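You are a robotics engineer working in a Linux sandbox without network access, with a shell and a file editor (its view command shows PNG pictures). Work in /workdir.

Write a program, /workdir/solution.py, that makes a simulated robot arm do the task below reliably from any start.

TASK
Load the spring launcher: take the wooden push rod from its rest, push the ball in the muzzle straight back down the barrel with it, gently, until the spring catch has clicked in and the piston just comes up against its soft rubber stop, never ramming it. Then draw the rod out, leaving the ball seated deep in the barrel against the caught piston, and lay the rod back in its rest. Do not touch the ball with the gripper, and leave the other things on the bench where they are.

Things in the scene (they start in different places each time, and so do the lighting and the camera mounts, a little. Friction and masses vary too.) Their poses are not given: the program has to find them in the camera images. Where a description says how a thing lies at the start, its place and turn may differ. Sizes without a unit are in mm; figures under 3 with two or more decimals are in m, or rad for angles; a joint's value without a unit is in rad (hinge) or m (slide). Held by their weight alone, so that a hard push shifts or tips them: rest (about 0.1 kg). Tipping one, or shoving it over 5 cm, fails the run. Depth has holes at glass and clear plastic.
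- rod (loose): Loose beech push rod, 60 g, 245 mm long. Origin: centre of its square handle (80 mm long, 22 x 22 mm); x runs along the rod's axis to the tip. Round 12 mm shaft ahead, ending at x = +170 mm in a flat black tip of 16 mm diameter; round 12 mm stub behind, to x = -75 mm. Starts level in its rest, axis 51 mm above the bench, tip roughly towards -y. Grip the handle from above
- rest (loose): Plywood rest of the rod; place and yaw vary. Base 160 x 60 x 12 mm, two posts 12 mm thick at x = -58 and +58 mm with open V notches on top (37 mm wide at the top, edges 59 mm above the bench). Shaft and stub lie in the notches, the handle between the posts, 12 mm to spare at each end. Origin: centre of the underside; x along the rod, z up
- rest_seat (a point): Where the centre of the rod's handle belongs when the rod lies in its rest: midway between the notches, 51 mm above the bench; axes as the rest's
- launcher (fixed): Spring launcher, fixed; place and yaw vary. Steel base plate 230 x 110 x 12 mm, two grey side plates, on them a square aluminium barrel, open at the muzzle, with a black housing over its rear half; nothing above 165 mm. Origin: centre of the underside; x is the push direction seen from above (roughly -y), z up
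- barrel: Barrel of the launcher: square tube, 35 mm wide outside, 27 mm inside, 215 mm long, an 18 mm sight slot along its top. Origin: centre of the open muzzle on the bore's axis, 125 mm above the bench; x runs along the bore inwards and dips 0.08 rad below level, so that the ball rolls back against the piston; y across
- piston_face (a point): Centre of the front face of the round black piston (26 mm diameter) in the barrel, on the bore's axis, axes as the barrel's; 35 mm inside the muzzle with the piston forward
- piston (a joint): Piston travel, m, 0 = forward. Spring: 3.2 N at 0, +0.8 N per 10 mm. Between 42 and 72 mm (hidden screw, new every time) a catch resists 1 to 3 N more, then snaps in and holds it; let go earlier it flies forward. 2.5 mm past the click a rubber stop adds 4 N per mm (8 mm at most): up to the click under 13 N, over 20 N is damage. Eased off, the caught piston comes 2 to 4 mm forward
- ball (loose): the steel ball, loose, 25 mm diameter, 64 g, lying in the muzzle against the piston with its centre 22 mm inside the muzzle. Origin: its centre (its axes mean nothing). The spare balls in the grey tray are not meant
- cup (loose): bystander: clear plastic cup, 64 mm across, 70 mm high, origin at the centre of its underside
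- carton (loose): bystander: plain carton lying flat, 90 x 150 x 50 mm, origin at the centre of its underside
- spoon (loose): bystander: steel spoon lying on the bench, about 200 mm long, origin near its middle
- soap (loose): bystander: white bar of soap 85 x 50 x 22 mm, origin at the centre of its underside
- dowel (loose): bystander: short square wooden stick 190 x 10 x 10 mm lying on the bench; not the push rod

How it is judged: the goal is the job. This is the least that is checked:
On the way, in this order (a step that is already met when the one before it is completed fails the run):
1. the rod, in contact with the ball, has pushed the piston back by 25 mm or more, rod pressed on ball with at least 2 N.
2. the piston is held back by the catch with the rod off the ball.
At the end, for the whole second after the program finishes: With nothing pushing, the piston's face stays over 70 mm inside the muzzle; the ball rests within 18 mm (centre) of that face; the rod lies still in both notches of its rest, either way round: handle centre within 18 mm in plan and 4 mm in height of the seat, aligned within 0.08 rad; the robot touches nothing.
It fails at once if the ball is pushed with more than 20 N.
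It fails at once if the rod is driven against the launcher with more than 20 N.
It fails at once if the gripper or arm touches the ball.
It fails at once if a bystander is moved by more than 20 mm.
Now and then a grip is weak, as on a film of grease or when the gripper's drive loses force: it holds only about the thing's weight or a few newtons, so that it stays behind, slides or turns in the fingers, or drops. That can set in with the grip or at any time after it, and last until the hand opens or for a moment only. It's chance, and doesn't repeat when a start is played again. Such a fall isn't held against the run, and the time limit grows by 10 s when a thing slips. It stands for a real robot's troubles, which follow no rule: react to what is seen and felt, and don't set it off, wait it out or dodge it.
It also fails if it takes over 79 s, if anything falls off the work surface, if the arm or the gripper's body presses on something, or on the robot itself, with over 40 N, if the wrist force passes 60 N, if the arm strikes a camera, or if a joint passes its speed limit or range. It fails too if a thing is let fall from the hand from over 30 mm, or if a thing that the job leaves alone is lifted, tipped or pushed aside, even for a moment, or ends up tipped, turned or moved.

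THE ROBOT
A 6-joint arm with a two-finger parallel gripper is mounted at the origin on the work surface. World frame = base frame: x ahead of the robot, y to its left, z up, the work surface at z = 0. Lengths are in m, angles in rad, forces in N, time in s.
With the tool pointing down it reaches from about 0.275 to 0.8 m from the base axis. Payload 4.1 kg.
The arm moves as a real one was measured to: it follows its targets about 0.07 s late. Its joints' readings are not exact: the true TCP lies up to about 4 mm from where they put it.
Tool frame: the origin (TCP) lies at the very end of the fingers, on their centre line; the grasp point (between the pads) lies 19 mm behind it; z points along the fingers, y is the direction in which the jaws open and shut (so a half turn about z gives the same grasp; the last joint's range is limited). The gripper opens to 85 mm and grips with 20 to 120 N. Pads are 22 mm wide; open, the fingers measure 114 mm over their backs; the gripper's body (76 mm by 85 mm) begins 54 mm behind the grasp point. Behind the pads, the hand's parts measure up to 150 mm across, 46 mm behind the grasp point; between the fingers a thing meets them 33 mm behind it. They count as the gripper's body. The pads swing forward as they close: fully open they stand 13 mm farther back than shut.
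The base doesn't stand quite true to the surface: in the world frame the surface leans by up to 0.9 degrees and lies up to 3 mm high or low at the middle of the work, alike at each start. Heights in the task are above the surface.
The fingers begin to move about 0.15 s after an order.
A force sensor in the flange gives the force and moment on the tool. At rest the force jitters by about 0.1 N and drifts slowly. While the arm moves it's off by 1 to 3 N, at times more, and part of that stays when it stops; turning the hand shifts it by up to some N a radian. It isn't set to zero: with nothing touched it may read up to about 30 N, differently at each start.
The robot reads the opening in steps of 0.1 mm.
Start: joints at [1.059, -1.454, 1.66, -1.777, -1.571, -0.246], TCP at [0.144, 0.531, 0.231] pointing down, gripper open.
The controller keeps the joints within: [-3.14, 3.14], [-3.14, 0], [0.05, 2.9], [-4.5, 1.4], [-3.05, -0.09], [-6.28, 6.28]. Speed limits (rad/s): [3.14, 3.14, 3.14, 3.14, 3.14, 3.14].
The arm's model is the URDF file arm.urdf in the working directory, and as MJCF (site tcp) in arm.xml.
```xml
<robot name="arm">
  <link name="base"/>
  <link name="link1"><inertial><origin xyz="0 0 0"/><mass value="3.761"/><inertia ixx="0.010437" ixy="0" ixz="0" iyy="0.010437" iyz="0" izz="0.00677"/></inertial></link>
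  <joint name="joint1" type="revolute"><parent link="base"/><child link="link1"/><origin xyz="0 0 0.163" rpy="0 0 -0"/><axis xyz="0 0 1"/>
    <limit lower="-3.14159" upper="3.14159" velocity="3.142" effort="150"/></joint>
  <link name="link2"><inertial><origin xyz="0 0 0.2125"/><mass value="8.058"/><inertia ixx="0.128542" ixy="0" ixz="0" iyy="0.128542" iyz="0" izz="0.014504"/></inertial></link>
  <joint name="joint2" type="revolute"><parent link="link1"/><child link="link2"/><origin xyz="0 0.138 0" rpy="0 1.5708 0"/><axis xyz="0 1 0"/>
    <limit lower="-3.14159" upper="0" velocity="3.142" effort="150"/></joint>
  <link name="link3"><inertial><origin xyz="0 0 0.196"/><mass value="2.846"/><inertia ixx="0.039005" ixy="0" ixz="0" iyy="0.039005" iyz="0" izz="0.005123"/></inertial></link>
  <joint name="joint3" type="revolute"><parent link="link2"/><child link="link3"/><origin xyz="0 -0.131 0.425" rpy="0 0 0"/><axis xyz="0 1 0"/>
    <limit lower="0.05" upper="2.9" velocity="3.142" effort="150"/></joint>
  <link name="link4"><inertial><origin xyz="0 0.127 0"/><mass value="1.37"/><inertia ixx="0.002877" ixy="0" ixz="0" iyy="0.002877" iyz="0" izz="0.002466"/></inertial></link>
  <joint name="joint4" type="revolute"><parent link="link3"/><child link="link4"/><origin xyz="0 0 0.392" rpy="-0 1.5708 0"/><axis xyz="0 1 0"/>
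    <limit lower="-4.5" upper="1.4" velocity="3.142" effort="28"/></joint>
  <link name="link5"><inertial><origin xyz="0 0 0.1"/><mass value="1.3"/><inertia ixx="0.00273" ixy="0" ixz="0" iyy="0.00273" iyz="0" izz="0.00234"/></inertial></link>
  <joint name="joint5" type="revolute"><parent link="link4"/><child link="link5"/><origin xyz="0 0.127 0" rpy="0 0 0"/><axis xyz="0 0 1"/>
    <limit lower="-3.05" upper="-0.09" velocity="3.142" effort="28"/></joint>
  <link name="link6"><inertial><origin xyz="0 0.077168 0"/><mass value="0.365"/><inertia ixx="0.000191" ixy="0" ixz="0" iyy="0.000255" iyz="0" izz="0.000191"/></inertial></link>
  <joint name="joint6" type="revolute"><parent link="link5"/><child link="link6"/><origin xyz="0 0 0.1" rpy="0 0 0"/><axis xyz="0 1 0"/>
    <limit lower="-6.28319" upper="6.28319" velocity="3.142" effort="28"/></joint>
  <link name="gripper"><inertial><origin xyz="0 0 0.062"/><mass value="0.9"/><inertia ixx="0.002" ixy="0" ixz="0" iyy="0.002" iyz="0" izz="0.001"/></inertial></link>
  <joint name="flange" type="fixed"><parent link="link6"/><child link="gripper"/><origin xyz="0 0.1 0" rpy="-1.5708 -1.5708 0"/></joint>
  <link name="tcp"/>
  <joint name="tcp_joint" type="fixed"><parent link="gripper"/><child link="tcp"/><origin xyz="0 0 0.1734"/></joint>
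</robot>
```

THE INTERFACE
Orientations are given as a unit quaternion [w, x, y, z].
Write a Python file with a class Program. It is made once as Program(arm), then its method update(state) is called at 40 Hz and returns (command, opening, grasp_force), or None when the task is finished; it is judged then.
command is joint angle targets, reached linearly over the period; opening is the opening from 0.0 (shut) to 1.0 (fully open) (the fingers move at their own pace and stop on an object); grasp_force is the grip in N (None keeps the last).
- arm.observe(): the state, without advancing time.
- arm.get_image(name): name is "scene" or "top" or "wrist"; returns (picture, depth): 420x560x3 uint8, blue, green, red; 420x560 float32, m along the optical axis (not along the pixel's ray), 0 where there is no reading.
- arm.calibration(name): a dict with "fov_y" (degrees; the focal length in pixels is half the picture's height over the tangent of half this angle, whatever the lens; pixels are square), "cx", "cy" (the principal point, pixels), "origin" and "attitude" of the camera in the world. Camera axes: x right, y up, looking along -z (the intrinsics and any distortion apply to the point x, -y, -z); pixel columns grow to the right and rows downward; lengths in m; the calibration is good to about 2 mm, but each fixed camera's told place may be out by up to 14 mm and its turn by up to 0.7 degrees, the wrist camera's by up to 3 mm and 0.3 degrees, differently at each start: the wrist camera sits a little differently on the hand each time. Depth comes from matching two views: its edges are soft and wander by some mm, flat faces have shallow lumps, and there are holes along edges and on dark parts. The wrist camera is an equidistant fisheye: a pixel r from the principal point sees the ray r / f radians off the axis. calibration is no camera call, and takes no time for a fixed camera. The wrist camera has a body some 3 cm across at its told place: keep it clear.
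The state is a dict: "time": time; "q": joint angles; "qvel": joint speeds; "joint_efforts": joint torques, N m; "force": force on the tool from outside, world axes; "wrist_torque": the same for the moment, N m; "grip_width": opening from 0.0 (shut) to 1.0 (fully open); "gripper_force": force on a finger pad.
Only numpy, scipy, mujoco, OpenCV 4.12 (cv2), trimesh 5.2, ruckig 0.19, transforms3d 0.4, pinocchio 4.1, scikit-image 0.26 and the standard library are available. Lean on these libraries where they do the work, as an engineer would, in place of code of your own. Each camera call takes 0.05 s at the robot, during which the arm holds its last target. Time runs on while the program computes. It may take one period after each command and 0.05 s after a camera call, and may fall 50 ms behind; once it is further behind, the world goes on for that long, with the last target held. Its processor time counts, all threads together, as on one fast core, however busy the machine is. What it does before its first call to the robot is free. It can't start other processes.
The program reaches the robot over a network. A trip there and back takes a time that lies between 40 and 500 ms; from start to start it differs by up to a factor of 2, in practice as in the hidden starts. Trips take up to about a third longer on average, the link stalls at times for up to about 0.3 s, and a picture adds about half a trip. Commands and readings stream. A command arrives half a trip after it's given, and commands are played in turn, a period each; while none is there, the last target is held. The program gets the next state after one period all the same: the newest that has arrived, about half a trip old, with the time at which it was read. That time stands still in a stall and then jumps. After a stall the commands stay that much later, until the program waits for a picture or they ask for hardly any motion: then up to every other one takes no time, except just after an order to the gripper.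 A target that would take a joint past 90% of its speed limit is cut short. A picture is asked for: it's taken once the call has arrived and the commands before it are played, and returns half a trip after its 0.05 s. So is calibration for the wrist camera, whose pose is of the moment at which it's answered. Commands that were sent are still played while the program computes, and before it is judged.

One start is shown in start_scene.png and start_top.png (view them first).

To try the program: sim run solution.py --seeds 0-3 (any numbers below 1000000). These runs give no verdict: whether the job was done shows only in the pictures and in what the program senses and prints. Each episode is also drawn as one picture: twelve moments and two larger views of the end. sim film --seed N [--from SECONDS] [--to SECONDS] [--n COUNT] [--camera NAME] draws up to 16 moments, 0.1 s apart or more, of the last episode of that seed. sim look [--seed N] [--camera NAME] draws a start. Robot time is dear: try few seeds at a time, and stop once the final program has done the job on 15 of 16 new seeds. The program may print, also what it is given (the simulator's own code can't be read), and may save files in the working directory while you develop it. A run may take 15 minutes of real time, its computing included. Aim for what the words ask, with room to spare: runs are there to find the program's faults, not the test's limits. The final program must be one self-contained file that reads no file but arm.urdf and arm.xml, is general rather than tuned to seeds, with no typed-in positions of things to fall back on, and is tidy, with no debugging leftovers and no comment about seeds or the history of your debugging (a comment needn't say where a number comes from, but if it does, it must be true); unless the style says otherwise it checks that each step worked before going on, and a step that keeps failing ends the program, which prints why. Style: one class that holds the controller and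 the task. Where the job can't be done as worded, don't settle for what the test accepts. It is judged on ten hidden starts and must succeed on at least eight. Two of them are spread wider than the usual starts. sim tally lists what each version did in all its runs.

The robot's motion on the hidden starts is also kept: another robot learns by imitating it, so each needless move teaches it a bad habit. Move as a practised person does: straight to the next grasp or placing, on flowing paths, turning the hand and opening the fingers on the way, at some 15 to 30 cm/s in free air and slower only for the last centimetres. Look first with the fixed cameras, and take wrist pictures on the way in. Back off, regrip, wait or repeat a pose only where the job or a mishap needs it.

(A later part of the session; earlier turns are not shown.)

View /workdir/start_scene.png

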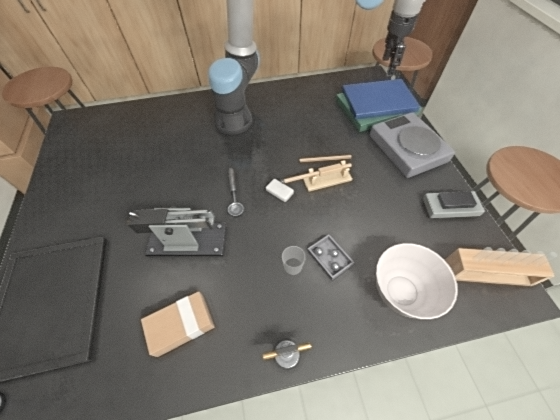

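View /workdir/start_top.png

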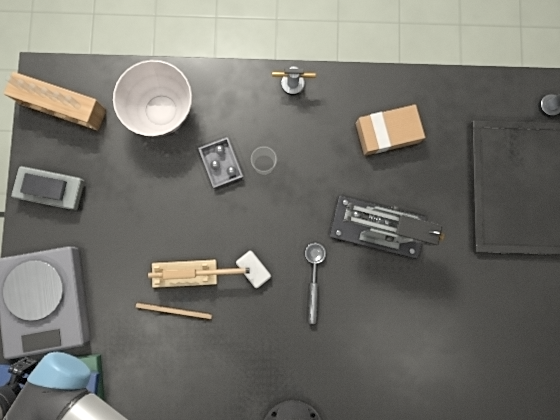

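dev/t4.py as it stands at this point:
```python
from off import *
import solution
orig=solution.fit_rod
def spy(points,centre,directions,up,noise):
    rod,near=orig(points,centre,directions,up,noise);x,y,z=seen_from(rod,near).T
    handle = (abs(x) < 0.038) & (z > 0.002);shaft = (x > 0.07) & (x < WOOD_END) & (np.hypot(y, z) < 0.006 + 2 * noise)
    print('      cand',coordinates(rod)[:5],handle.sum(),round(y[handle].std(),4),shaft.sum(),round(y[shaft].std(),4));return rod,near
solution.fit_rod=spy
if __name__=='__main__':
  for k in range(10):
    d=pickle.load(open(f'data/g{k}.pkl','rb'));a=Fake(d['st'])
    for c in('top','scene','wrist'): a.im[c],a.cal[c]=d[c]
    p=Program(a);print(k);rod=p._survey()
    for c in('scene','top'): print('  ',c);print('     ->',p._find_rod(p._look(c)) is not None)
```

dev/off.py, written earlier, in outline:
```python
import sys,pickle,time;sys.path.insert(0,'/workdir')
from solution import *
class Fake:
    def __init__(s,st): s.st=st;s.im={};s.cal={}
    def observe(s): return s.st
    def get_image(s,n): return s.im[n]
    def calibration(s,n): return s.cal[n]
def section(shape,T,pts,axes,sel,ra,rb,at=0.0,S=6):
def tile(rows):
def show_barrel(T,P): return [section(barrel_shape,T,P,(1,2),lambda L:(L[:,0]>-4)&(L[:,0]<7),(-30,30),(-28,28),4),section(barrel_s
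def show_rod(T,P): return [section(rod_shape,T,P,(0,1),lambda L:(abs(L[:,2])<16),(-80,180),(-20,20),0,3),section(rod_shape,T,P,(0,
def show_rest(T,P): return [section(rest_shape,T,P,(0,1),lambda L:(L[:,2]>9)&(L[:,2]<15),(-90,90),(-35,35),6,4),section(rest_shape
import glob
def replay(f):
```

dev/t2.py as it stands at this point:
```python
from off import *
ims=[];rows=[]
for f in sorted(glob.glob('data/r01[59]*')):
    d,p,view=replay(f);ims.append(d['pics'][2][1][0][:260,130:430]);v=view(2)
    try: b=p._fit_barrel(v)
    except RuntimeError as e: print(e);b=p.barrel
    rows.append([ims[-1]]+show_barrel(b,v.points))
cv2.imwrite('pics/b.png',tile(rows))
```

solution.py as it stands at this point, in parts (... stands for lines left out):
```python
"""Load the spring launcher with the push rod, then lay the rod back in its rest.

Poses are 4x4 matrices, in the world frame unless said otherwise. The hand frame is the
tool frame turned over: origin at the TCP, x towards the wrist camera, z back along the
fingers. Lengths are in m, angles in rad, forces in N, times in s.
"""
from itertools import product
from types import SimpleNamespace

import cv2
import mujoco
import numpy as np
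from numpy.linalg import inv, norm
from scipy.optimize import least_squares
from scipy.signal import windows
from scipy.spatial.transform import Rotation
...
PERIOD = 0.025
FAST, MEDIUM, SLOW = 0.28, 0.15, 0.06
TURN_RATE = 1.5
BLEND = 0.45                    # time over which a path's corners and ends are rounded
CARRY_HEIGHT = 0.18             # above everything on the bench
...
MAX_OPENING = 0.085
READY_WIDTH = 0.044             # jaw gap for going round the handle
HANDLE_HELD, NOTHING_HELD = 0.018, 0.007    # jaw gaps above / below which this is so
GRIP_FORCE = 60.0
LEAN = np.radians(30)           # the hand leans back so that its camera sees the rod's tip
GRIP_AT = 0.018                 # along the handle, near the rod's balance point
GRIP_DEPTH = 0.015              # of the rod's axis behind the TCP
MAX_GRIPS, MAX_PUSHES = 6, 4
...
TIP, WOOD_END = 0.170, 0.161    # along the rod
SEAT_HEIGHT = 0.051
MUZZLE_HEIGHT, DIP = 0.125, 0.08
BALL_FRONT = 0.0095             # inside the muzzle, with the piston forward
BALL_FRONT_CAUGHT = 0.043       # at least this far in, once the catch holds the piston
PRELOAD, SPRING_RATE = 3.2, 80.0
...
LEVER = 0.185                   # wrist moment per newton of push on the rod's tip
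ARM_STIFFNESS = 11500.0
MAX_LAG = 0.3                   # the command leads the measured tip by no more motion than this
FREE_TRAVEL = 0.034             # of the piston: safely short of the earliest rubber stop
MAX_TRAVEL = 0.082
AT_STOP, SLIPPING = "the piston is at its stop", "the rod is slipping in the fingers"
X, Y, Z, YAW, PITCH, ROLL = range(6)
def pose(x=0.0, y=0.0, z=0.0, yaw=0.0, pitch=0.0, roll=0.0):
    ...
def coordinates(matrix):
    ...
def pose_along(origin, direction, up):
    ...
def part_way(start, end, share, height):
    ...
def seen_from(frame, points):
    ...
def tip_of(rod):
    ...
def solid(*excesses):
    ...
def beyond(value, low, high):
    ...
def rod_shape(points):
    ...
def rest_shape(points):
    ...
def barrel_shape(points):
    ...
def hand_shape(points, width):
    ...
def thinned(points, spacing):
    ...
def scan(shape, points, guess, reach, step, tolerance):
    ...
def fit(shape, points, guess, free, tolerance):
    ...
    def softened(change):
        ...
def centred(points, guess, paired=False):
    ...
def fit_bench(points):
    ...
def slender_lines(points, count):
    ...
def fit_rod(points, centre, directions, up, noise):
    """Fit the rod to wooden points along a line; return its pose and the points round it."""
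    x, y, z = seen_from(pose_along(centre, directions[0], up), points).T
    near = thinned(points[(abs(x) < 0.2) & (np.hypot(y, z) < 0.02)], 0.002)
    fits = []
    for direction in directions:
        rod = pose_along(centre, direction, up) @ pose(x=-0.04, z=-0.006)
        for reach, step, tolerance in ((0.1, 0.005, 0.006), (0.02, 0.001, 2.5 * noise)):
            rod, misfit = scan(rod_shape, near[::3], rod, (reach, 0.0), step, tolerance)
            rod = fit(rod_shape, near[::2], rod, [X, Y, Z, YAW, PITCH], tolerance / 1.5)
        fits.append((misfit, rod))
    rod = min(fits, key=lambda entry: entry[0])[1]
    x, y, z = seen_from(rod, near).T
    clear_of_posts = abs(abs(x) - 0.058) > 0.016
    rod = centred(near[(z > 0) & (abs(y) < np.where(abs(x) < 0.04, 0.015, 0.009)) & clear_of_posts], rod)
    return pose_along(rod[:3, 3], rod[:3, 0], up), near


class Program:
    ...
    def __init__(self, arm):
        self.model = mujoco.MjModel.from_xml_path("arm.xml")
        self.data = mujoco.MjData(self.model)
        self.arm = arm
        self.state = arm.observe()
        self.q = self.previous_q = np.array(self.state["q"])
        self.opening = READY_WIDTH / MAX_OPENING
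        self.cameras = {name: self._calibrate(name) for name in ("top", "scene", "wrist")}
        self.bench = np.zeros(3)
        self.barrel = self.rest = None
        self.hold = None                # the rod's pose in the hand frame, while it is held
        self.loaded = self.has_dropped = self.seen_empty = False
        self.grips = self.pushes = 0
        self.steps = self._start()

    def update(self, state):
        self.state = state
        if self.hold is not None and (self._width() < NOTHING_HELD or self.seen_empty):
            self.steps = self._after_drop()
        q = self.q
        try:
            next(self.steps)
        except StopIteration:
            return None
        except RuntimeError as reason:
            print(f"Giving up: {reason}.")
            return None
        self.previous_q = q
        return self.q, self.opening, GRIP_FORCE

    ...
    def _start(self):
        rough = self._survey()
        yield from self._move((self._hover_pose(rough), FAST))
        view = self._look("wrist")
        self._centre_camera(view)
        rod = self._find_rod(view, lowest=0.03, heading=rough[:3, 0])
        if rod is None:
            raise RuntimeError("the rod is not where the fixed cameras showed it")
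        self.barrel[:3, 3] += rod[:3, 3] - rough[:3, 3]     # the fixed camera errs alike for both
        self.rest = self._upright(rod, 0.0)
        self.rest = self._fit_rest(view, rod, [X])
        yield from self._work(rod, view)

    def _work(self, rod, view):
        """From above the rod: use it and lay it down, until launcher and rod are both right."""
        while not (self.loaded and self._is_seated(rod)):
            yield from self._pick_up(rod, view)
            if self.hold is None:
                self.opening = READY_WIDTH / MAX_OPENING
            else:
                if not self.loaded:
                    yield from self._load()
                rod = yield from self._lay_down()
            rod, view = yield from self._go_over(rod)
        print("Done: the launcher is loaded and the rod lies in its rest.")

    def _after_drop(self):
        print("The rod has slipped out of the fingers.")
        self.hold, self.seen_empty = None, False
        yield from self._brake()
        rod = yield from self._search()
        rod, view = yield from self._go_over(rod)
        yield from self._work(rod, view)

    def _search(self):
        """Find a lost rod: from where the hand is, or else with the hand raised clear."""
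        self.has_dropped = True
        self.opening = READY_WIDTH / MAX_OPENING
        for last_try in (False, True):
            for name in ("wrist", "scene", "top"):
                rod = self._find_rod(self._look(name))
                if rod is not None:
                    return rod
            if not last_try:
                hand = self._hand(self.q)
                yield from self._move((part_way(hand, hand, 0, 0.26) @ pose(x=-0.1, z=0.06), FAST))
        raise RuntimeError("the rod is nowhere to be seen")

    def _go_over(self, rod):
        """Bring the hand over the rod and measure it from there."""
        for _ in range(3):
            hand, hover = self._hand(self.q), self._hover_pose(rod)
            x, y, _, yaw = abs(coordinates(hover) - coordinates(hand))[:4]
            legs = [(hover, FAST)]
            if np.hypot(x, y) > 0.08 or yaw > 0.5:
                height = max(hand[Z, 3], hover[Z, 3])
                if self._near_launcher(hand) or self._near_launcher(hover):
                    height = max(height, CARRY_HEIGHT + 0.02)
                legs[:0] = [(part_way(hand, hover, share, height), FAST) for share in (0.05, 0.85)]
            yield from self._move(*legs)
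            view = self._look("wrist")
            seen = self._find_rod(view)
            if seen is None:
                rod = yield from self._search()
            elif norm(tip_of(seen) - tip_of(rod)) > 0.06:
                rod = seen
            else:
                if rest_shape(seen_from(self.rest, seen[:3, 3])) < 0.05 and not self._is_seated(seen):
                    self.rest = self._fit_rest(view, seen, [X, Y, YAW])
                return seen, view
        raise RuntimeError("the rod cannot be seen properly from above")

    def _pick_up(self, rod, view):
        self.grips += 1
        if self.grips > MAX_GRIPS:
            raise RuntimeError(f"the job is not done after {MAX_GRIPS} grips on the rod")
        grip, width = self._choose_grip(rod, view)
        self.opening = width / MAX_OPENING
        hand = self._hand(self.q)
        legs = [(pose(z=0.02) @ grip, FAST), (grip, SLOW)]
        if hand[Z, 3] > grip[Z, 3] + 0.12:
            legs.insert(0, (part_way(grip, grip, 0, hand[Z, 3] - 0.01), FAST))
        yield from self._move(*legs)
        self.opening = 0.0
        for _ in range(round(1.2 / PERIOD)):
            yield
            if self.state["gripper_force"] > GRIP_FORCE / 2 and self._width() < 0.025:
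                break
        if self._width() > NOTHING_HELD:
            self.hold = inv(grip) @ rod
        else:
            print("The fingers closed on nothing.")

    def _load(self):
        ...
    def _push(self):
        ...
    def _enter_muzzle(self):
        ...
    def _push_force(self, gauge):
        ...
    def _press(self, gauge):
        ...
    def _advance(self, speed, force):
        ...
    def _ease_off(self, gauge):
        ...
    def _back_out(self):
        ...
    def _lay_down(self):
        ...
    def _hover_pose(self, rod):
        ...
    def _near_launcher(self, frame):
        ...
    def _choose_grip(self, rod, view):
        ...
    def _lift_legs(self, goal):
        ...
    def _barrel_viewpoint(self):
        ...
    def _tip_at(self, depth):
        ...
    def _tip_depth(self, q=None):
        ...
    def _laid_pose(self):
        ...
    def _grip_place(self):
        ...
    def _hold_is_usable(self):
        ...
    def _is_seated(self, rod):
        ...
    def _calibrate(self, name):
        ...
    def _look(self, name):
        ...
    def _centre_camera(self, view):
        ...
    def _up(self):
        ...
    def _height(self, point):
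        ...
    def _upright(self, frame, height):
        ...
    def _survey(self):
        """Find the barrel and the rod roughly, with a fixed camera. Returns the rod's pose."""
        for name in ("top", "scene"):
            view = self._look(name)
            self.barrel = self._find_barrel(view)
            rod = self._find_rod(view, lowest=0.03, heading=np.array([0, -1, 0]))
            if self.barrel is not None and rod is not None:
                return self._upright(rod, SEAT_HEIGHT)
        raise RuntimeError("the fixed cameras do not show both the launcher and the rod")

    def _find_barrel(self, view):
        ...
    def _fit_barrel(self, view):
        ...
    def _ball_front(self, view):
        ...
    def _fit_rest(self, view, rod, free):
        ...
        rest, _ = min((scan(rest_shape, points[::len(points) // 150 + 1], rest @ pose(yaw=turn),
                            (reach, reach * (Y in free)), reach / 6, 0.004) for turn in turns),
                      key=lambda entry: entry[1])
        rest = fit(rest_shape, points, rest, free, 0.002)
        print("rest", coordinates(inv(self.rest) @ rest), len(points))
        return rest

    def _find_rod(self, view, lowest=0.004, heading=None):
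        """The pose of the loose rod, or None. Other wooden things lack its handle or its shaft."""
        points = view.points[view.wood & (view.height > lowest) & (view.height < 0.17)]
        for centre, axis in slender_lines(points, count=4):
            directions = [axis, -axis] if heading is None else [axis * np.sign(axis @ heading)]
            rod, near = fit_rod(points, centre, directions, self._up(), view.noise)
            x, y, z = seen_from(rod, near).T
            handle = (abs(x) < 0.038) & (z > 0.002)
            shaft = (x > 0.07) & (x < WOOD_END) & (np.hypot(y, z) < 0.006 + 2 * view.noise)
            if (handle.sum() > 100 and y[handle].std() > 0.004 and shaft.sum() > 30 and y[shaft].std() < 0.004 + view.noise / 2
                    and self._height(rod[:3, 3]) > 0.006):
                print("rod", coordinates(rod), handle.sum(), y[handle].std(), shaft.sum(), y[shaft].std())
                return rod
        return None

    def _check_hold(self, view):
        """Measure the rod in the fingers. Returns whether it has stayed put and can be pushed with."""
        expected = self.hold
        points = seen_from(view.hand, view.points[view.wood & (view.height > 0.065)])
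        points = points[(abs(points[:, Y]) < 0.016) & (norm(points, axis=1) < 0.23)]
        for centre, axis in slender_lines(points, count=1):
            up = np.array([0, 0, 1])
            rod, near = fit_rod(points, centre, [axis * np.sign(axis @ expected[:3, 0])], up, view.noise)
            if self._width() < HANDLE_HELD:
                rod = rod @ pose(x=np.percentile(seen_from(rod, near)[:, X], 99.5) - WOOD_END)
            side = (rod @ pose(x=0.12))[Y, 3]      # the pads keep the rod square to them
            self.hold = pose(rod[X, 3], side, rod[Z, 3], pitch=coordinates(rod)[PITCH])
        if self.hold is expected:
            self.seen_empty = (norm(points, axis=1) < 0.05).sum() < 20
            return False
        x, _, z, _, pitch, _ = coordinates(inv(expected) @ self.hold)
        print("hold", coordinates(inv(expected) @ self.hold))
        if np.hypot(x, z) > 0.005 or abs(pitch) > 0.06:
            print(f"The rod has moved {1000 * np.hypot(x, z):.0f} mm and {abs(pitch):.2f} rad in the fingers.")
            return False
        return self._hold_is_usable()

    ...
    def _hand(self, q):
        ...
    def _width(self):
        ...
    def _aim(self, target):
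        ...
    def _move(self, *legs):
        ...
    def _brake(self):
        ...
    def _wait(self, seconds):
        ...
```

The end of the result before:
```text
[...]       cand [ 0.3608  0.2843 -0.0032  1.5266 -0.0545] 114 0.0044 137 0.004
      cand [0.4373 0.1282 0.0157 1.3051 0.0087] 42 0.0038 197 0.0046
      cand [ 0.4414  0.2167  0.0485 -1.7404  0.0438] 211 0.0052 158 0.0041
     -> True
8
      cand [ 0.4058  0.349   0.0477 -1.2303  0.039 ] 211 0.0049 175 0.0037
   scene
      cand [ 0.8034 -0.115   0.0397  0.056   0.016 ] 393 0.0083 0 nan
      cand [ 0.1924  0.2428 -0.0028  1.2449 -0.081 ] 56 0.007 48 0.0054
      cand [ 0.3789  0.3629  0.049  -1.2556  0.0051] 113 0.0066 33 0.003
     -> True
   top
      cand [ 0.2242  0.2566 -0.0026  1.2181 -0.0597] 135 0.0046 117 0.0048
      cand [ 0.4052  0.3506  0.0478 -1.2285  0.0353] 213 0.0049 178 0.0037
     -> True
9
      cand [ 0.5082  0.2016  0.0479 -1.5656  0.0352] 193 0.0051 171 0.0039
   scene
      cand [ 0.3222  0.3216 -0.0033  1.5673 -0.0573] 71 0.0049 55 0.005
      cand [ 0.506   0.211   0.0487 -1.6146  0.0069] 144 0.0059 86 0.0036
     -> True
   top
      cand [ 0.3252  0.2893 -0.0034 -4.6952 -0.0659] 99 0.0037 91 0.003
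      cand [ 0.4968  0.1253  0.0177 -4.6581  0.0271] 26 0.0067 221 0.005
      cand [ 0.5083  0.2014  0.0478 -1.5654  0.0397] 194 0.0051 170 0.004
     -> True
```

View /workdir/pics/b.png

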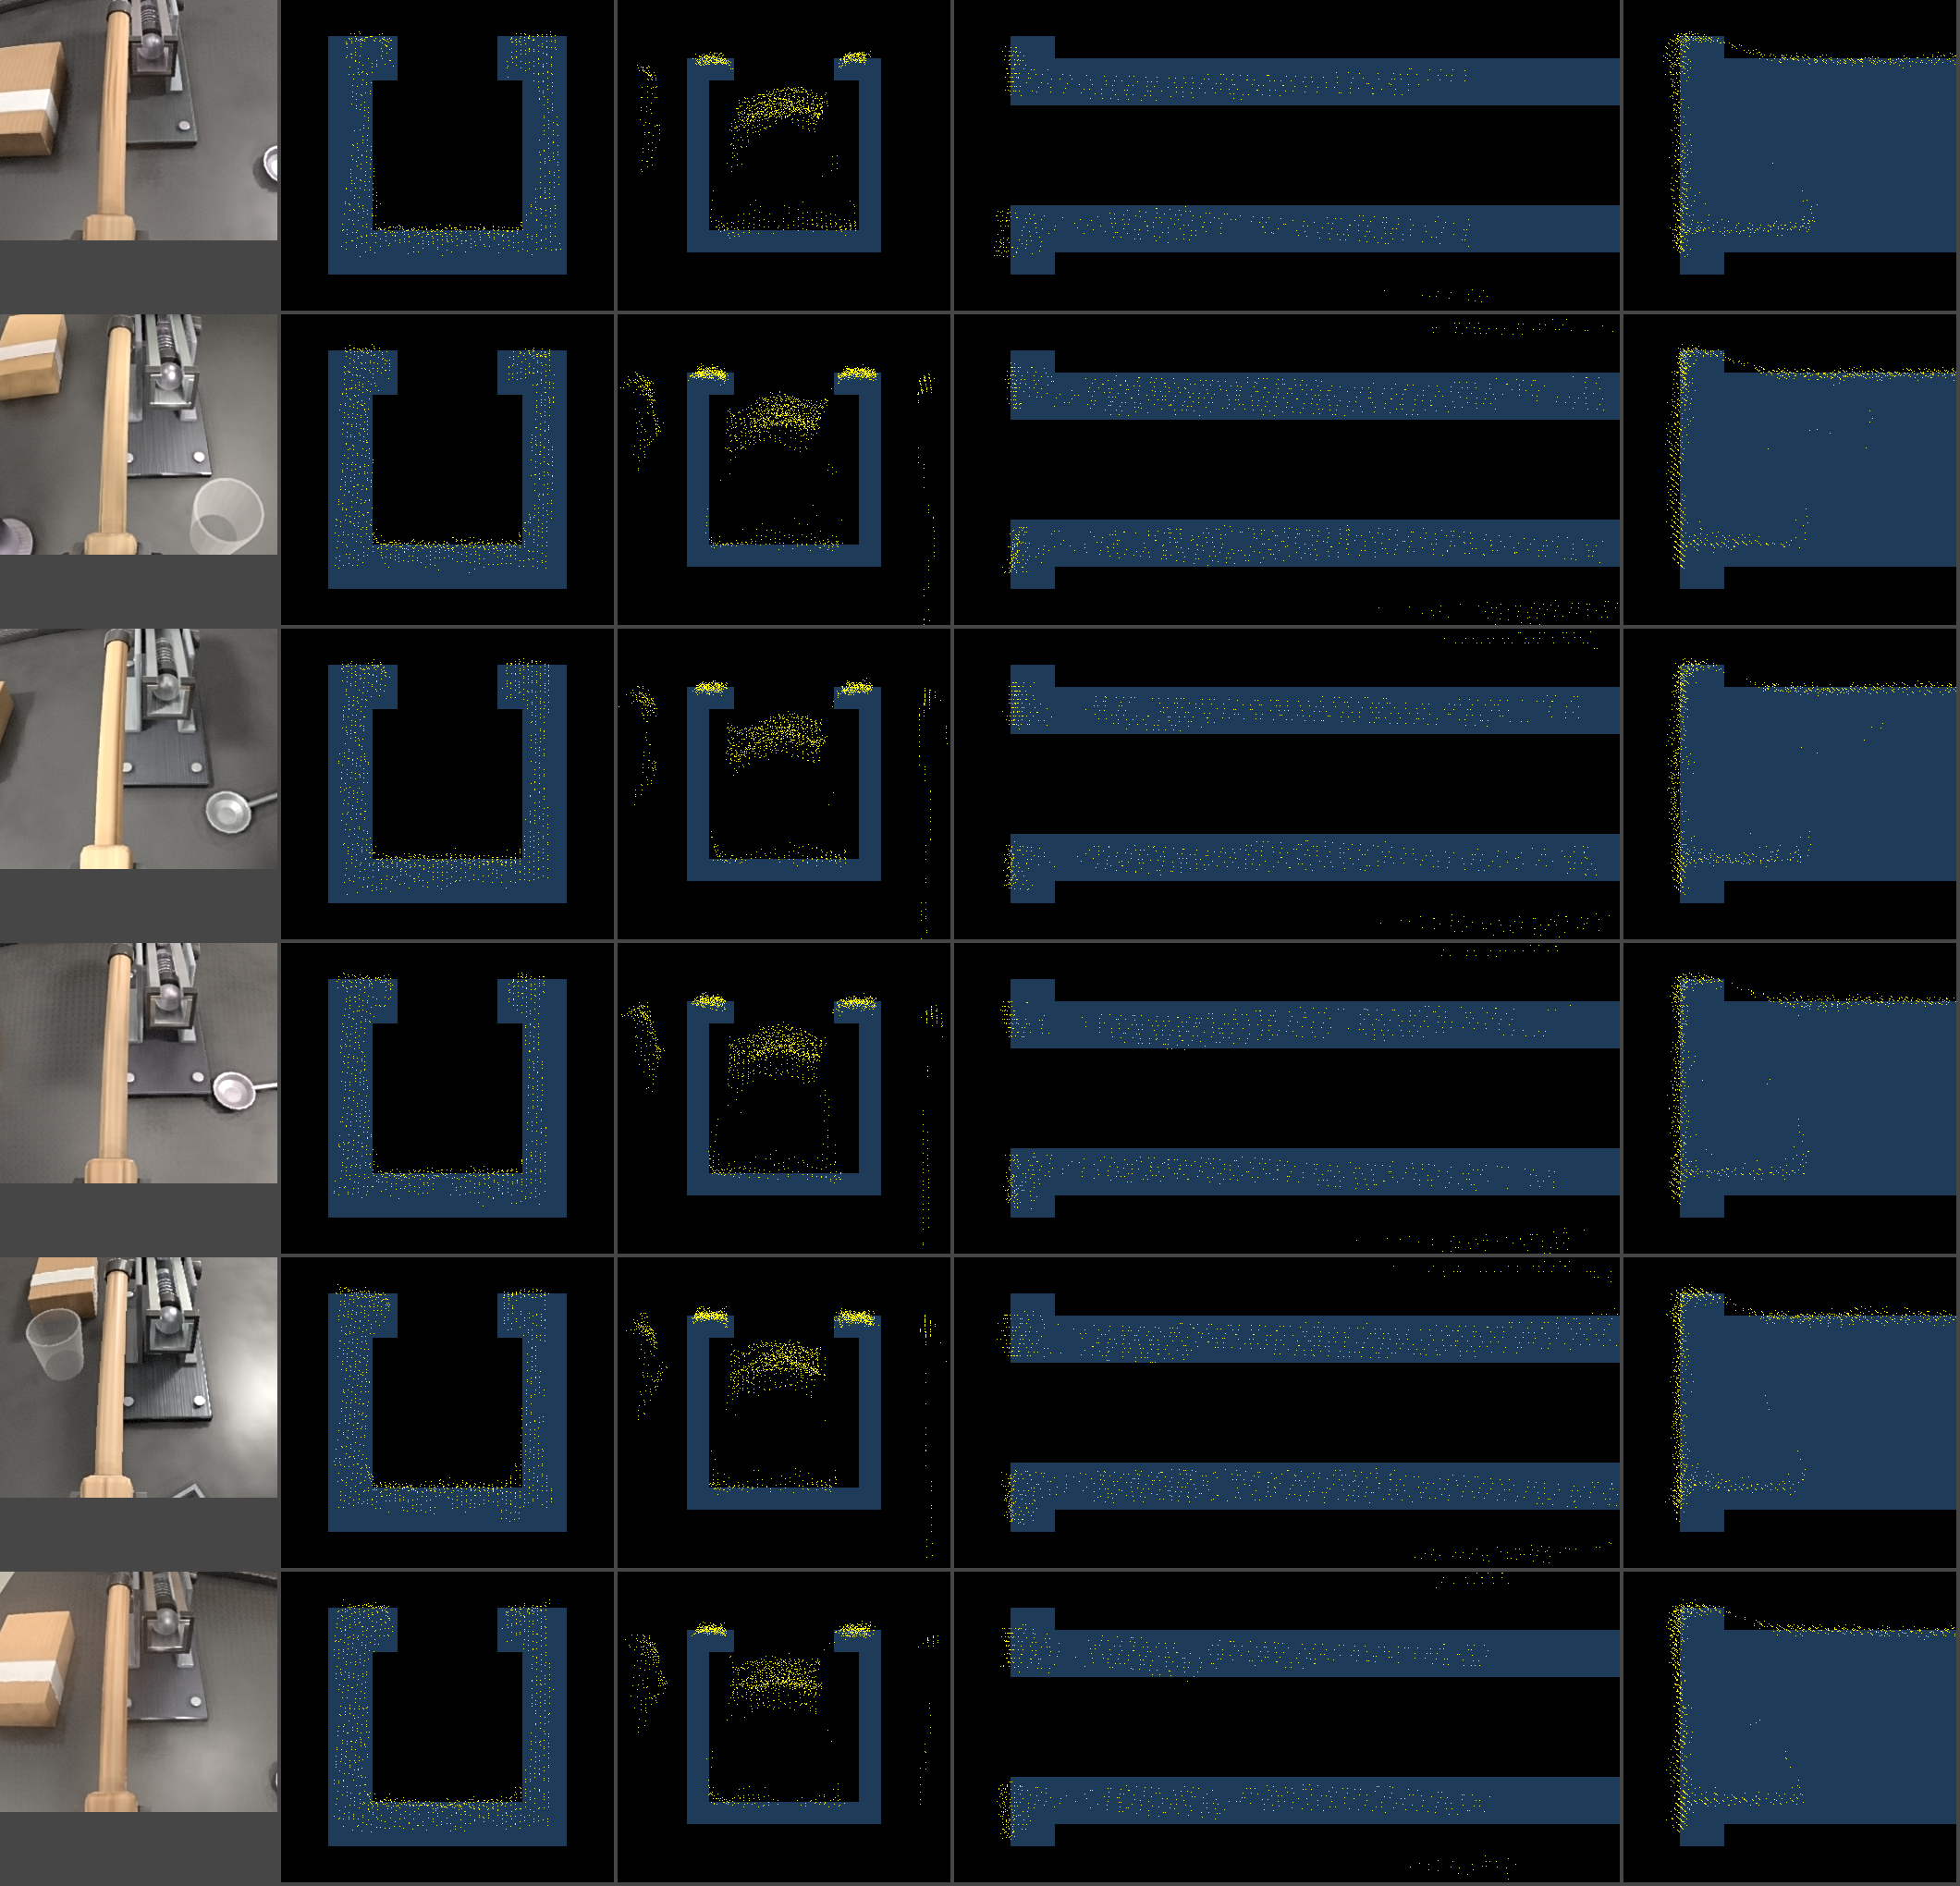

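```bash
cd /workdir; python3 - <<'E'
exec(open('/workdir/dev/ed.py').read())
between("    def _find_rod(self","    def _check_hold(",'''    def _find_rod(self, view, heading=None):
        """The pose of the loose rod, or None. Other wooden things lack its handle or its shaft.

        It is sought first among the points well above the bench, which leaves out the rest's base.
        """
        for lowest in (0.03, 0.004):
            points = view.points[view.wood & (view.height > lowest) & (view.height < 0.17)]
            for centre, axis in slender_lines(points, count=3):
                directions = [axis, -axis] if heading is None else [axis * np.sign(axis @ heading)]
                rod, near = fit_rod(points, centre, directions, self._up(), view.noise)
                x, y, z = seen_from(rod, near).T
                handle = y[(abs(x) < 0.038) & (z > 0.002)]
                shaft = y[(x > 0.07) & (x < WOOD_END) & (np.hypot(y, z) < 0.006 + 2 * view.noise)]
                if (len(handle) > 80 and len(shaft) > 30 and handle.std() > 0.0035
                        and shaft.std() < 0.0035 + view.noise / 2 and self._height(rod[:3, 3]) > 0.006):
                    print("rod", coordinates(rod), len(handle), handle.std(), len(shaft), shaft.std())
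                    return rod
        return None

''')
rep("view, lowest=0.03, heading=rough","view, heading=rough")
rep("view, lowest=0.03, heading=np","view, heading=np")
save()
E
python3 dev/t4.py 2>&1 | grep -c 'True'
cat > dev/inject.py <<'E'
_Logged=Program
class Program(_Logged):
    n=0;on=None;over=False
    def tamper(s,r):
        w=s.log[-1][2]
        if s.on is None and s.hold is not None and eval(WHEN): s.on=0;s.cmd=START/85;print('INJECT',s.state['time'],w)
        if s.on is not None and not s.over:
            s.on+=1
            if KIND=='drop':
                s.over=s.on>LEN
                return r[0],0.36,r[2]
            if r[1]>0.1 or s.on>LEN: s.over=True;return r
            if s.on%10==0: print('   gf',round(s.state['gripper_force'],2),round(s._width()*1e3,2),end='')
            return r[0],s.cmd,r[2]
        return r
    def count(s): s.n+=1;return s.n
E
cat > dev/inj.sh <<'E'
# seed kind when len start
cd /workdir; (cat solution.py dev/log_tail.py dev/inject.py; echo "KIND='$2';WHEN=\"$3\";LEN=$4;START=$5") > dev/inj_$1.py; sim run dev/inj_$1.py --seeds $1 | grep -v pads
E
sh dev/inj.sh 9 drop "w.endswith('_load/_move') and s.count()>30" 10 0; sh dev/inj.sh 10 weak "'_enter' in w" 2000 21.7
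```

```text
19
seed 9: ran (12.96 s, 0.88 s of it while the program computed)
  peaks (forces smoothed over 0.04 s; joint_speed as a share of its limit): {'wrist_N': 2.16, 'joint_speed': 0.84}
  printed:
    /workdir/data/r021_759.pkl
    rod [ 0.4067  0.3469  0.0464 -1.2389  0.0523  0.    ] 189 0.004552475431541746 155 0.0038490442505560566
    rod [ 0.3908  0.3494  0.0499 -1.2456 -0.0044  0.0077] 605 0.005139820808739551 383 0.0024644853693177853
    rest [-0.0043 -0.      0.      0.      0.      0.    ] 957
    INJECT 4.7667 _start/_work/_load/_move
    The rod has slipped out of the fingers.
    rod [ 0.7961 -0.1448  0.0424 -0.9076 -0.0618  0.0056] 343 0.010847616860427308 49 0.0034880239944414405
    rod [ 0.794  -0.2191  0.0416 -4.6324 -0.0475 -0.0108] 1415 0.01076010433692754 163 0.003209599415147835
    Giving up: the arm cannot reach where it has to go.
seed 9 drawn, picture: /workdir/pics/film_22_9.png
1 run
seed 10: ran (22.57 s, 0.32 s of it while the program computed)
  peaks (forces smoothed over 0.04 s; joint_speed as a share of its limit): {'wrist_N': 10.76, 'joint_speed': 0.46}
  printed:
    /workdir/data/r022_519.pkl
    rod [ 0.4268  0.4004  0.0473 -1.3346  0.0287  0.    ] 207 0.005053880616240141 149 0.0034702502864770546
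    rod [ 0.4294  0.3955  0.0475 -1.3373 -0.0015  0.0097] 757 0.005597568735060363 374 0.0026553644167043055
    rest [-0.0088  0.      0.     -0.      0.     -0.    ] 1392
    hold [-0.0035 -0.0005  0.      0.      0.0005  0.    ]
    barrel [-0.0045 -0.0023  0.0017  0.0364  0.0062  0.0075] 0.12537693507135625 244 225
    INJECT 7.525 _start/_work/_load/_push/_enter_muzzle/_advance
       gf 25.25 21.56   gf 11.15 21.79   gf 11.15 21.79   gf 11.15 21.79   gf 11.19 21.79   gf 11.39 21.79   gf 11.42 21.79   gf 11.45 21.79   gf 11.48 21.79   gf 11.51 21.79   gf 11.53 21.79   gf 11.55 21.79   gf 11.56 21.79   gf 11.57 21.79   gf 11.58 21.79   gf 11.59 21.79   gf 11.61 21.79   gf 11.73 21.79   gf 11.73 21.79   gf 11.73 21.79   gf 11.72 21.79   gf 11.72 21.79   gf 11.73 21.79   gf 11.73 21.79   gf 11.73 21.79   gf 11.65 21.79   gf 11.69 21.79   gf 11.7 21.79   gf 11.71 21.79stop [ 0.0694 11.0644 11.0142  1.7213  1.1529  0.0491  0.5891] True
       gf 11.78 21.79   gf 11.79 21.79   gf 11.44 21.79   gf 11.08 21.79   gf 11.07 21.79   gf 11.07 21.79   gf 11.07 21.79   gf 11.06 21.79front 0.07637213196858475
    hold [ 0.0001  0.      0.0001  0.     -0.0003  0.    ]
       gf 11.07 21.79   gf 11.06 21.79   gf 11.06 21.79   gf 11.06 21.79   gf 11.06 21.79   gf 11.06 21.79   gf 11.05 21.79   gf 11.05 21.79hold [-0.0003  0.0001  0.      0.     -0.0001  0.    ]
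    rest [-0.0022 -0.0001 -0.      0.      0.0003  0.0005] 309
       gf 11.05 21.79   gf 11.05 21.79   gf 11.05 21.79   gf 11.05 21.79rod [ 0.4268  0.4033  0.0475 -1.3367 -0.0029  0.0088] 735 0.0053251135724615255 384 0.00263624619080409
    Done: the launcher is loaded and the rod lies in its rest.
seed 10 drawn, picture: /workdir/pics/film_23_10.png
1 run
```

```bash
cd /workdir; cat > dev/t5.py <<'E'
from off import *
import io,contextlib
for f in sorted(glob.glob('data/r*')):
    d,p,view=replay(f);o=[]
    if len(d['pics'])<3 or 'r021' in f: continue
    for i in range(1,len(d['pics'])):
        v=view(i)
        with contextlib.redirect_stdout(io.StringIO()):
            if i==1 or p.hold is None: rod=p._find_rod(v)
            else: p._check_hold(v);rod=v.hand@p.hold
        x,y,z=seen_from(rod,v.points[v.wood]).T
        e=np.percentile(x[(abs(y)<.004)&(abs(z-.006)<.003)&(x>.1)&(x<.18)],99);h=np.percentile(x[(abs(y)<.006)&(z>.0085)&(z<.014)&(x>0)&(x<.05)],99)
        o.append('%5.1f %5.1f |'%(e*1e3-161,h*1e3-40))
    print(f[5:],*o)
E
python3 dev/t5.py; cat > dev/pics.py <<'E'
from off import *
d=pickle.load(open(sorted(glob.glob('data/r%s*'%sys.argv[1]))[-1],'rb'))
ims=[cv2.putText(p[1][0].copy(),'%d %s %.1f'%(i,p[0],p[2]['time']),(5,20),0,.7,(0,255,255),2) for i,p in enumerate(d['pics'])];ims+=[ims[0]*0]*(-len(ims)%4)
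cv2.imwrite('pics/b.png',np.vstack([np.hstack(ims[i:i+4]) for i in range(0,len(ims),4)]))
last=None
for st,sn,w in d['log']:
    w=w.replace('/_advance','')
    if w!=last: print('%.2f %s'%(st['time'],w));last=w
E
python3 dev/pics.py 021
```

View /workdir/pics/b.png

```text
r012_203.pkl  -1.1  -2.6 |   0.1  -0.2 |  -0.0  -0.3 |   0.1  -0.4 |  -1.0  -2.2 |
r012_59.pkl  -1.6  -2.1 |  -0.0  -0.4 |  -0.9  -1.4 |   0.1  -0.8 |  -0.8  -1.1 |
r012_704.pkl  -0.4  -1.6 |   0.2  -1.0 |   0.5  -0.2 |  -0.3  -1.1 |  -0.7  -2.1 |
r015_1784.pkl  -0.2  -0.6 |  -0.1  -0.4 |   0.3  -0.3 |   0.1  -0.4 |  -0.5  -1.7 |
r015_312.pkl  -0.9  -3.1 |  -1.0  -1.7 |  -2.5  -3.2 |  -0.0  -1.0 |   0.2  -1.2 |
r015_417.pkl  -0.7  -2.2 |  -0.3  -2.0 |  -0.0  -0.9 |  -0.1  -1.2 |  -0.1  -1.9 |
r015_742.pkl   0.2  -1.5 |   0.3  -0.6 |   0.5  -0.5 |   0.2  -1.1 |  -1.9  -3.1 |
r019_43.pkl  -1.7  -3.0 |  -0.7  -0.6 |  -0.2  -0.7 |  -1.5  -2.1 |  -1.2  -1.7 |
r019_759.pkl   1.4  -1.4 |  -2.3  -4.3 |
r022_519.pkl  -0.3  -2.1 |   0.4  -1.0 |  -0.0  -1.5 |   0.4  -0.8 |   0.5  -1.1 |
0.04 _start/_move
2.39 _start/_work/_pick_up/_move
3.61 _start/_work/_pick_up
4.02 _start/_work/_load/_move
5.44 _after_drop/_brake
5.63 _after_drop/_search/_move
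7.61 _after_drop/_go_over/_move
11.58 _after_drop
```

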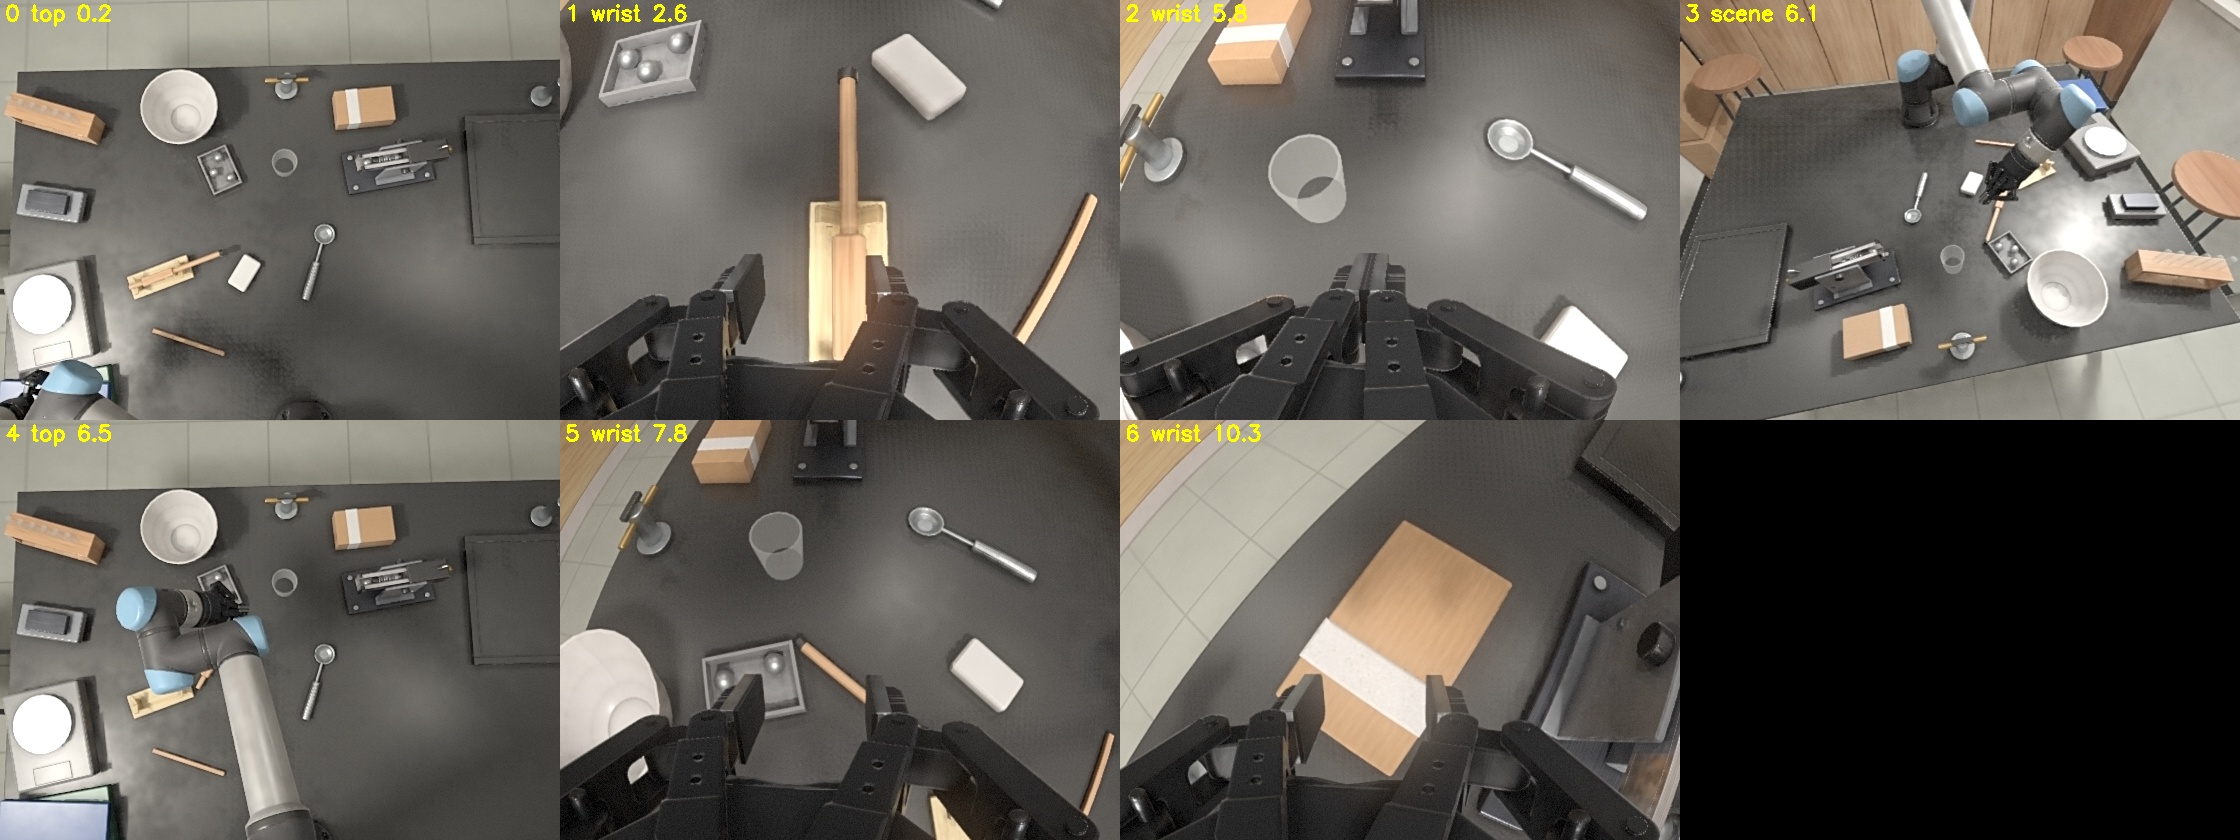

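```bash
cd /workdir; python3 - <<'E'
exec(open('/workdir/dev/ed.py').read())
rep("from itertools import product\n","from collections import deque\nfrom itertools import product\n")
rep("        self.opening = READY_WIDTH / MAX_OPENING\n        self.cameras","        self.recent_q = deque([self.q], maxlen=10)\n        self.opening = READY_WIDTH / MAX_OPENING\n        self.cameras")
rep("        self.state = state\n","        self.state = state\n        self.recent_q.append(state[\"q\"])\n")
between("    def _after_drop(self):","    def _pick_up(",'''    def _after_drop(self):
        print("The rod has slipped out of the fingers.")
        lost_at = self._hand(self.recent_q[0]) @ self.hold
        self.hold, self.seen_empty = None, False
        self.opening = READY_WIDTH / MAX_OPENING
        yield from self._brake()
        rod = yield from self._search(lost_at)
        rod, view = yield from self._go_over(rod)
        yield from self._work(rod, view)

    def _search(self, lost_at):
        """Find a lost rod, looking down on where it was lost from ever farther off."""
        self.has_dropped = True
        for back, height in ((0.10, 0.22), (0.18, 0.34)):
            viewpoint = self._upright(lost_at, height) @ pose(x=-back, pitch=-LEAN)
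            yield from self._travel(viewpoint)
            for name in ("wrist", "scene", "top"):
                rod = self._find_rod(self._look(name))
                if rod is not None:
                    return rod
        raise RuntimeError("the rod is nowhere to be seen")

    def _go_over(self, rod):
        """Bring the hand over the rod and measure it from there."""
        for _ in range(3):
            yield from self._travel(self._hover_pose(rod))
            view = self._look("wrist")
            seen = self._find_rod(view)
            if seen is None:
                rod = yield from self._search(rod)
            elif norm(tip_of(seen) - tip_of(rod)) > 0.06:
                rod = seen
            else:
                if rest_shape(seen_from(self.rest, seen[:3, 3])) < 0.05 and not self._is_seated(seen):
                    self.rest = self._fit_rest(view, seen, [X, Y, YAW])
                return seen, view
        raise RuntimeError("the rod cannot be seen properly from above")

    def _travel(self, goal):
        """Move the empty hand to a pose, rising before and sinking after any long way across."""
        hand = self._hand(self.q)
        x, y, _, yaw = abs(coordinates(goal) - coordinates(hand))[:4]
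        legs = [(goal, FAST)]
        if np.hypot(x, y) > 0.08 or yaw > 0.5:
            height = max(hand[Z, 3], goal[Z, 3])
            if self._near_launcher(hand) or self._near_launcher(goal):
                height = max(height, CARRY_HEIGHT + 0.02)
            legs[:0] = [(part_way(hand, goal, share, height), FAST) for share in (0.15, 0.8)]
        yield from self._move(*legs)

''')
rep('''                x, y, z = seen_from(rod, near).T
                handle = y[(abs(x) < 0.038) & (z > 0.002)]
                shaft = y[(x > 0.07) & (x < WOOD_END) & (np.hypot(y, z) < 0.006 + 2 * view.noise)]
                if (len(handle) > 80 and len(shaft) > 30 and handle.std() > 0.0035
                        and shaft.std() < 0.0035 + view.noise / 2 and self._height(rod[:3, 3]) > 0.006):
                    print("rod", coordinates(rod), len(handle), handle.std(), len(shaft), shaft.std())
                    return rod
''','''                if self._height(rod[:3, 3]) > 0.006 and looks_like_rod(seen_from(rod, near), view.noise):
                    print("rod", coordinates(rod))
                    return rod
''')
rep('''    return pose_along(rod[:3, 3], rod[:3, 0], up), near

''','''    handle_top = x[(abs(x - 0.025) < 0.022) & (abs(y) < 0.006) & (z > 0.0085)]
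    if len(handle_top) > 40:        # soft edges end the handle's top 1 mm short
        rod = rod @ pose(x=np.clip(np.percentile(handle_top, 98) - 0.039, -0.005, 0.005))
    return pose_along(rod[:3, 3], rod[:3, 0], up), near


def looks_like_rod(points, noise):
    """Whether points in a fitted rod's frame show a handle and a shaft, each of the right width."""
    x, y, z = points.T
    handle = y[(abs(x) < 0.038) & (z > 0.002)]
    shaft = y[(x > 0.07) & (x < WOOD_END) & (z > -0.003)]
    return (len(handle) > 80 and 0.0035 < handle.std() < 0.0078
            and len(shaft) > 30 and shaft.std() < 0.0038 + noise / 2)

''')
save()
E
python3 dev/t4.py 2>&1 | grep -c 'True'; python3 dev/t5.py;  cat > dev/t6.py <<'E'
from t4 import *
d,p,view=replay(sorted(glob.glob('data/r%s*'%sys.argv[1]))[-1])
for i in map(int,sys.argv[2:]):
    v=view(i);print(i,d['pics'][i][0]);t=time.process_time();print('  ->',p._find_rod(v) is not None,time.process_time()-t)
E
python3 dev/t6.py 021 2 3 4 5 6 2>/dev/null
```

```text
18
r012_203.pkl   0.4  -1.3 |  -0.9  -1.2 |  -0.9  -1.2 |  -0.6  -1.1 |   0.1  -1.1 |
r012_59.pkl  -0.6  -1.2 |  -0.8  -1.2 |  -0.6  -1.1 |  -0.2  -1.1 |  -0.6  -0.9 |
r012_704.pkl  -0.2  -1.4 |   0.1  -1.1 |  -0.3  -1.0 |  -0.3  -1.0 |   0.3  -1.0 |
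r015_1784.pkl  -0.6  -1.0 |  -1.0  -1.3 |  -0.5  -1.1 |  -0.8  -1.3 |   0.1  -1.1 |
r015_312.pkl   1.1  -1.2 |  -0.4  -1.0 |  -0.7  -1.3 |  -0.2  -1.2 |   0.3  -1.1 |
r015_417.pkl   0.2  -1.2 |   0.2  -1.5 |  -0.5  -1.3 |  -0.2  -1.3 |   0.7  -1.2 |
r015_742.pkl   0.6  -1.1 |  -0.5  -1.4 |  -0.3  -1.3 |  -0.2  -1.5 |   0.2  -1.1 |
r019_43.pkl   0.6  -0.7 |  -1.1  -1.0 |  -0.5  -1.0 |  -0.7  -1.3 |  -0.7  -1.2 |
r019_759.pkl   1.8  -0.9 |   0.9  -1.2 |
r022_519.pkl   0.7  -1.0 |   0.1  -1.4 |  -0.3  -1.8 |  -0.2  -1.4 |   0.7  -0.9 |
2 wrist
      cand [ 0.8099 -0.1191  0.041   0.1105 -0.0052] 787 0.0093 0 nan
      cand [ 0.8378 -0.1466  0.0429 -1.4691 -0.0758] 419 0.0094 31 0.0038
      cand [ 0.8143 -0.1849  0.0411  0.0637 -0.0109] 548 0.0086 0 nan
      cand [ 0.8101 -0.1193  0.041   0.099  -0.0034] 826 0.0098 0 nan
      cand [ 0.8385 -0.1467  0.0428 -1.4735 -0.0734] 391 0.009 32 0.0039
      cand [ 0.8136 -0.1855  0.0411  0.0655 -0.0102] 585 0.0092 0 nan
  -> False 0.7248009460000002
3 scene
      cand [ 0.8044 -0.1148  0.0415 -3.0939 -0.0078] 388 0.0082 0 nan
      cand [ 0.8107 -0.1764  0.0415  0.0713  0.0212] 437 0.0088 0 nan
      cand [ 0.8391 -0.1996  0.0419 -4.6141 -0.063 ] 510 0.0096 119 0.0065
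      cand [ 0.8029 -0.1151  0.0415 -3.0841 -0.011 ] 388 0.0082 0 nan
      cand [ 0.4612  0.2332  0.0099 -0.5628  0.0131] 25 0.0067 91 0.0051
      cand [ 0.7855 -0.2057  0.0421 -4.6016 -0.0589] 464 0.0102 110 0.0062
  -> False 0.5648852399999997
4 top
      cand [ 0.8179 -0.1169  0.0418 -3.0713  0.0268] 330 0.0086 0 nan
      cand [ 0.792  -0.1517  0.0429 -1.5303 -0.0551] 208 0.009 89 0.0063
      cand [ 0.8198 -0.1765  0.0416 -3.0865  0.0404] 370 0.0096 0 nan
      cand [ 0.2226  0.2546 -0.0057  1.2082 -0.0502] 143 0.0043 120 0.0045
      cand [ 0.4174  0.2859  0.0042 -4.2848 -0.0544] 132 0.008 221 0.006
      cand [ 0.8161 -0.1172  0.0416 -3.0382  0.0134] 330 0.0086 0 nan
  -> False 0.76064424
5 wrist
      cand [ 0.8102 -0.1173  0.0407  0.0877  0.0047] 611 0.0097 0 nan
      cand [ 0.8355 -0.147   0.0423 -1.5216 -0.0647] 282 0.0091 6 0.0034
      cand [ 0.7786 -0.1505  0.0426 -4.6163  0.0662] 332 0.0094 0 nan
      cand [ 0.4677  0.2672  0.008  -0.7903 -0.027 ] 3 0.0004 205 0.0036
      cand [ 0.2427  0.3444  0.0017 -1.8872  0.0018] 0 nan 347 0.0036
      cand [ 0.8084 -0.1968  0.0404 -3.3951  0.0035] 490 0.011 0 nan
  -> False 0.6902997429999997
6 wrist
      cand [ 0.7317 -0.1242  0.047  -0.0661 -0.0032] 28 0.0048 234 0.0036
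      cand [ 0.7946 -0.2146  0.0418 -4.6133 -0.0487] 1454 0.0111 167 0.0033
      cand [ 0.8649 -0.2365  0.0401 -3.0444 -0.1135] 469 0.0089 146 0.0044
      cand [ 0.7316 -0.1241  0.0468 -0.0659 -0.0052] 26 0.0049 233 0.0036
      cand [ 0.7934 -0.2156  0.0417 -4.6111 -0.0478] 1325 0.0101 156 0.0031
      cand [ 0.7399 -0.2432  0.0466  0.0264 -0.0141] 20 0.0092 313 0.0038
  -> False 0.8826085639999999
```

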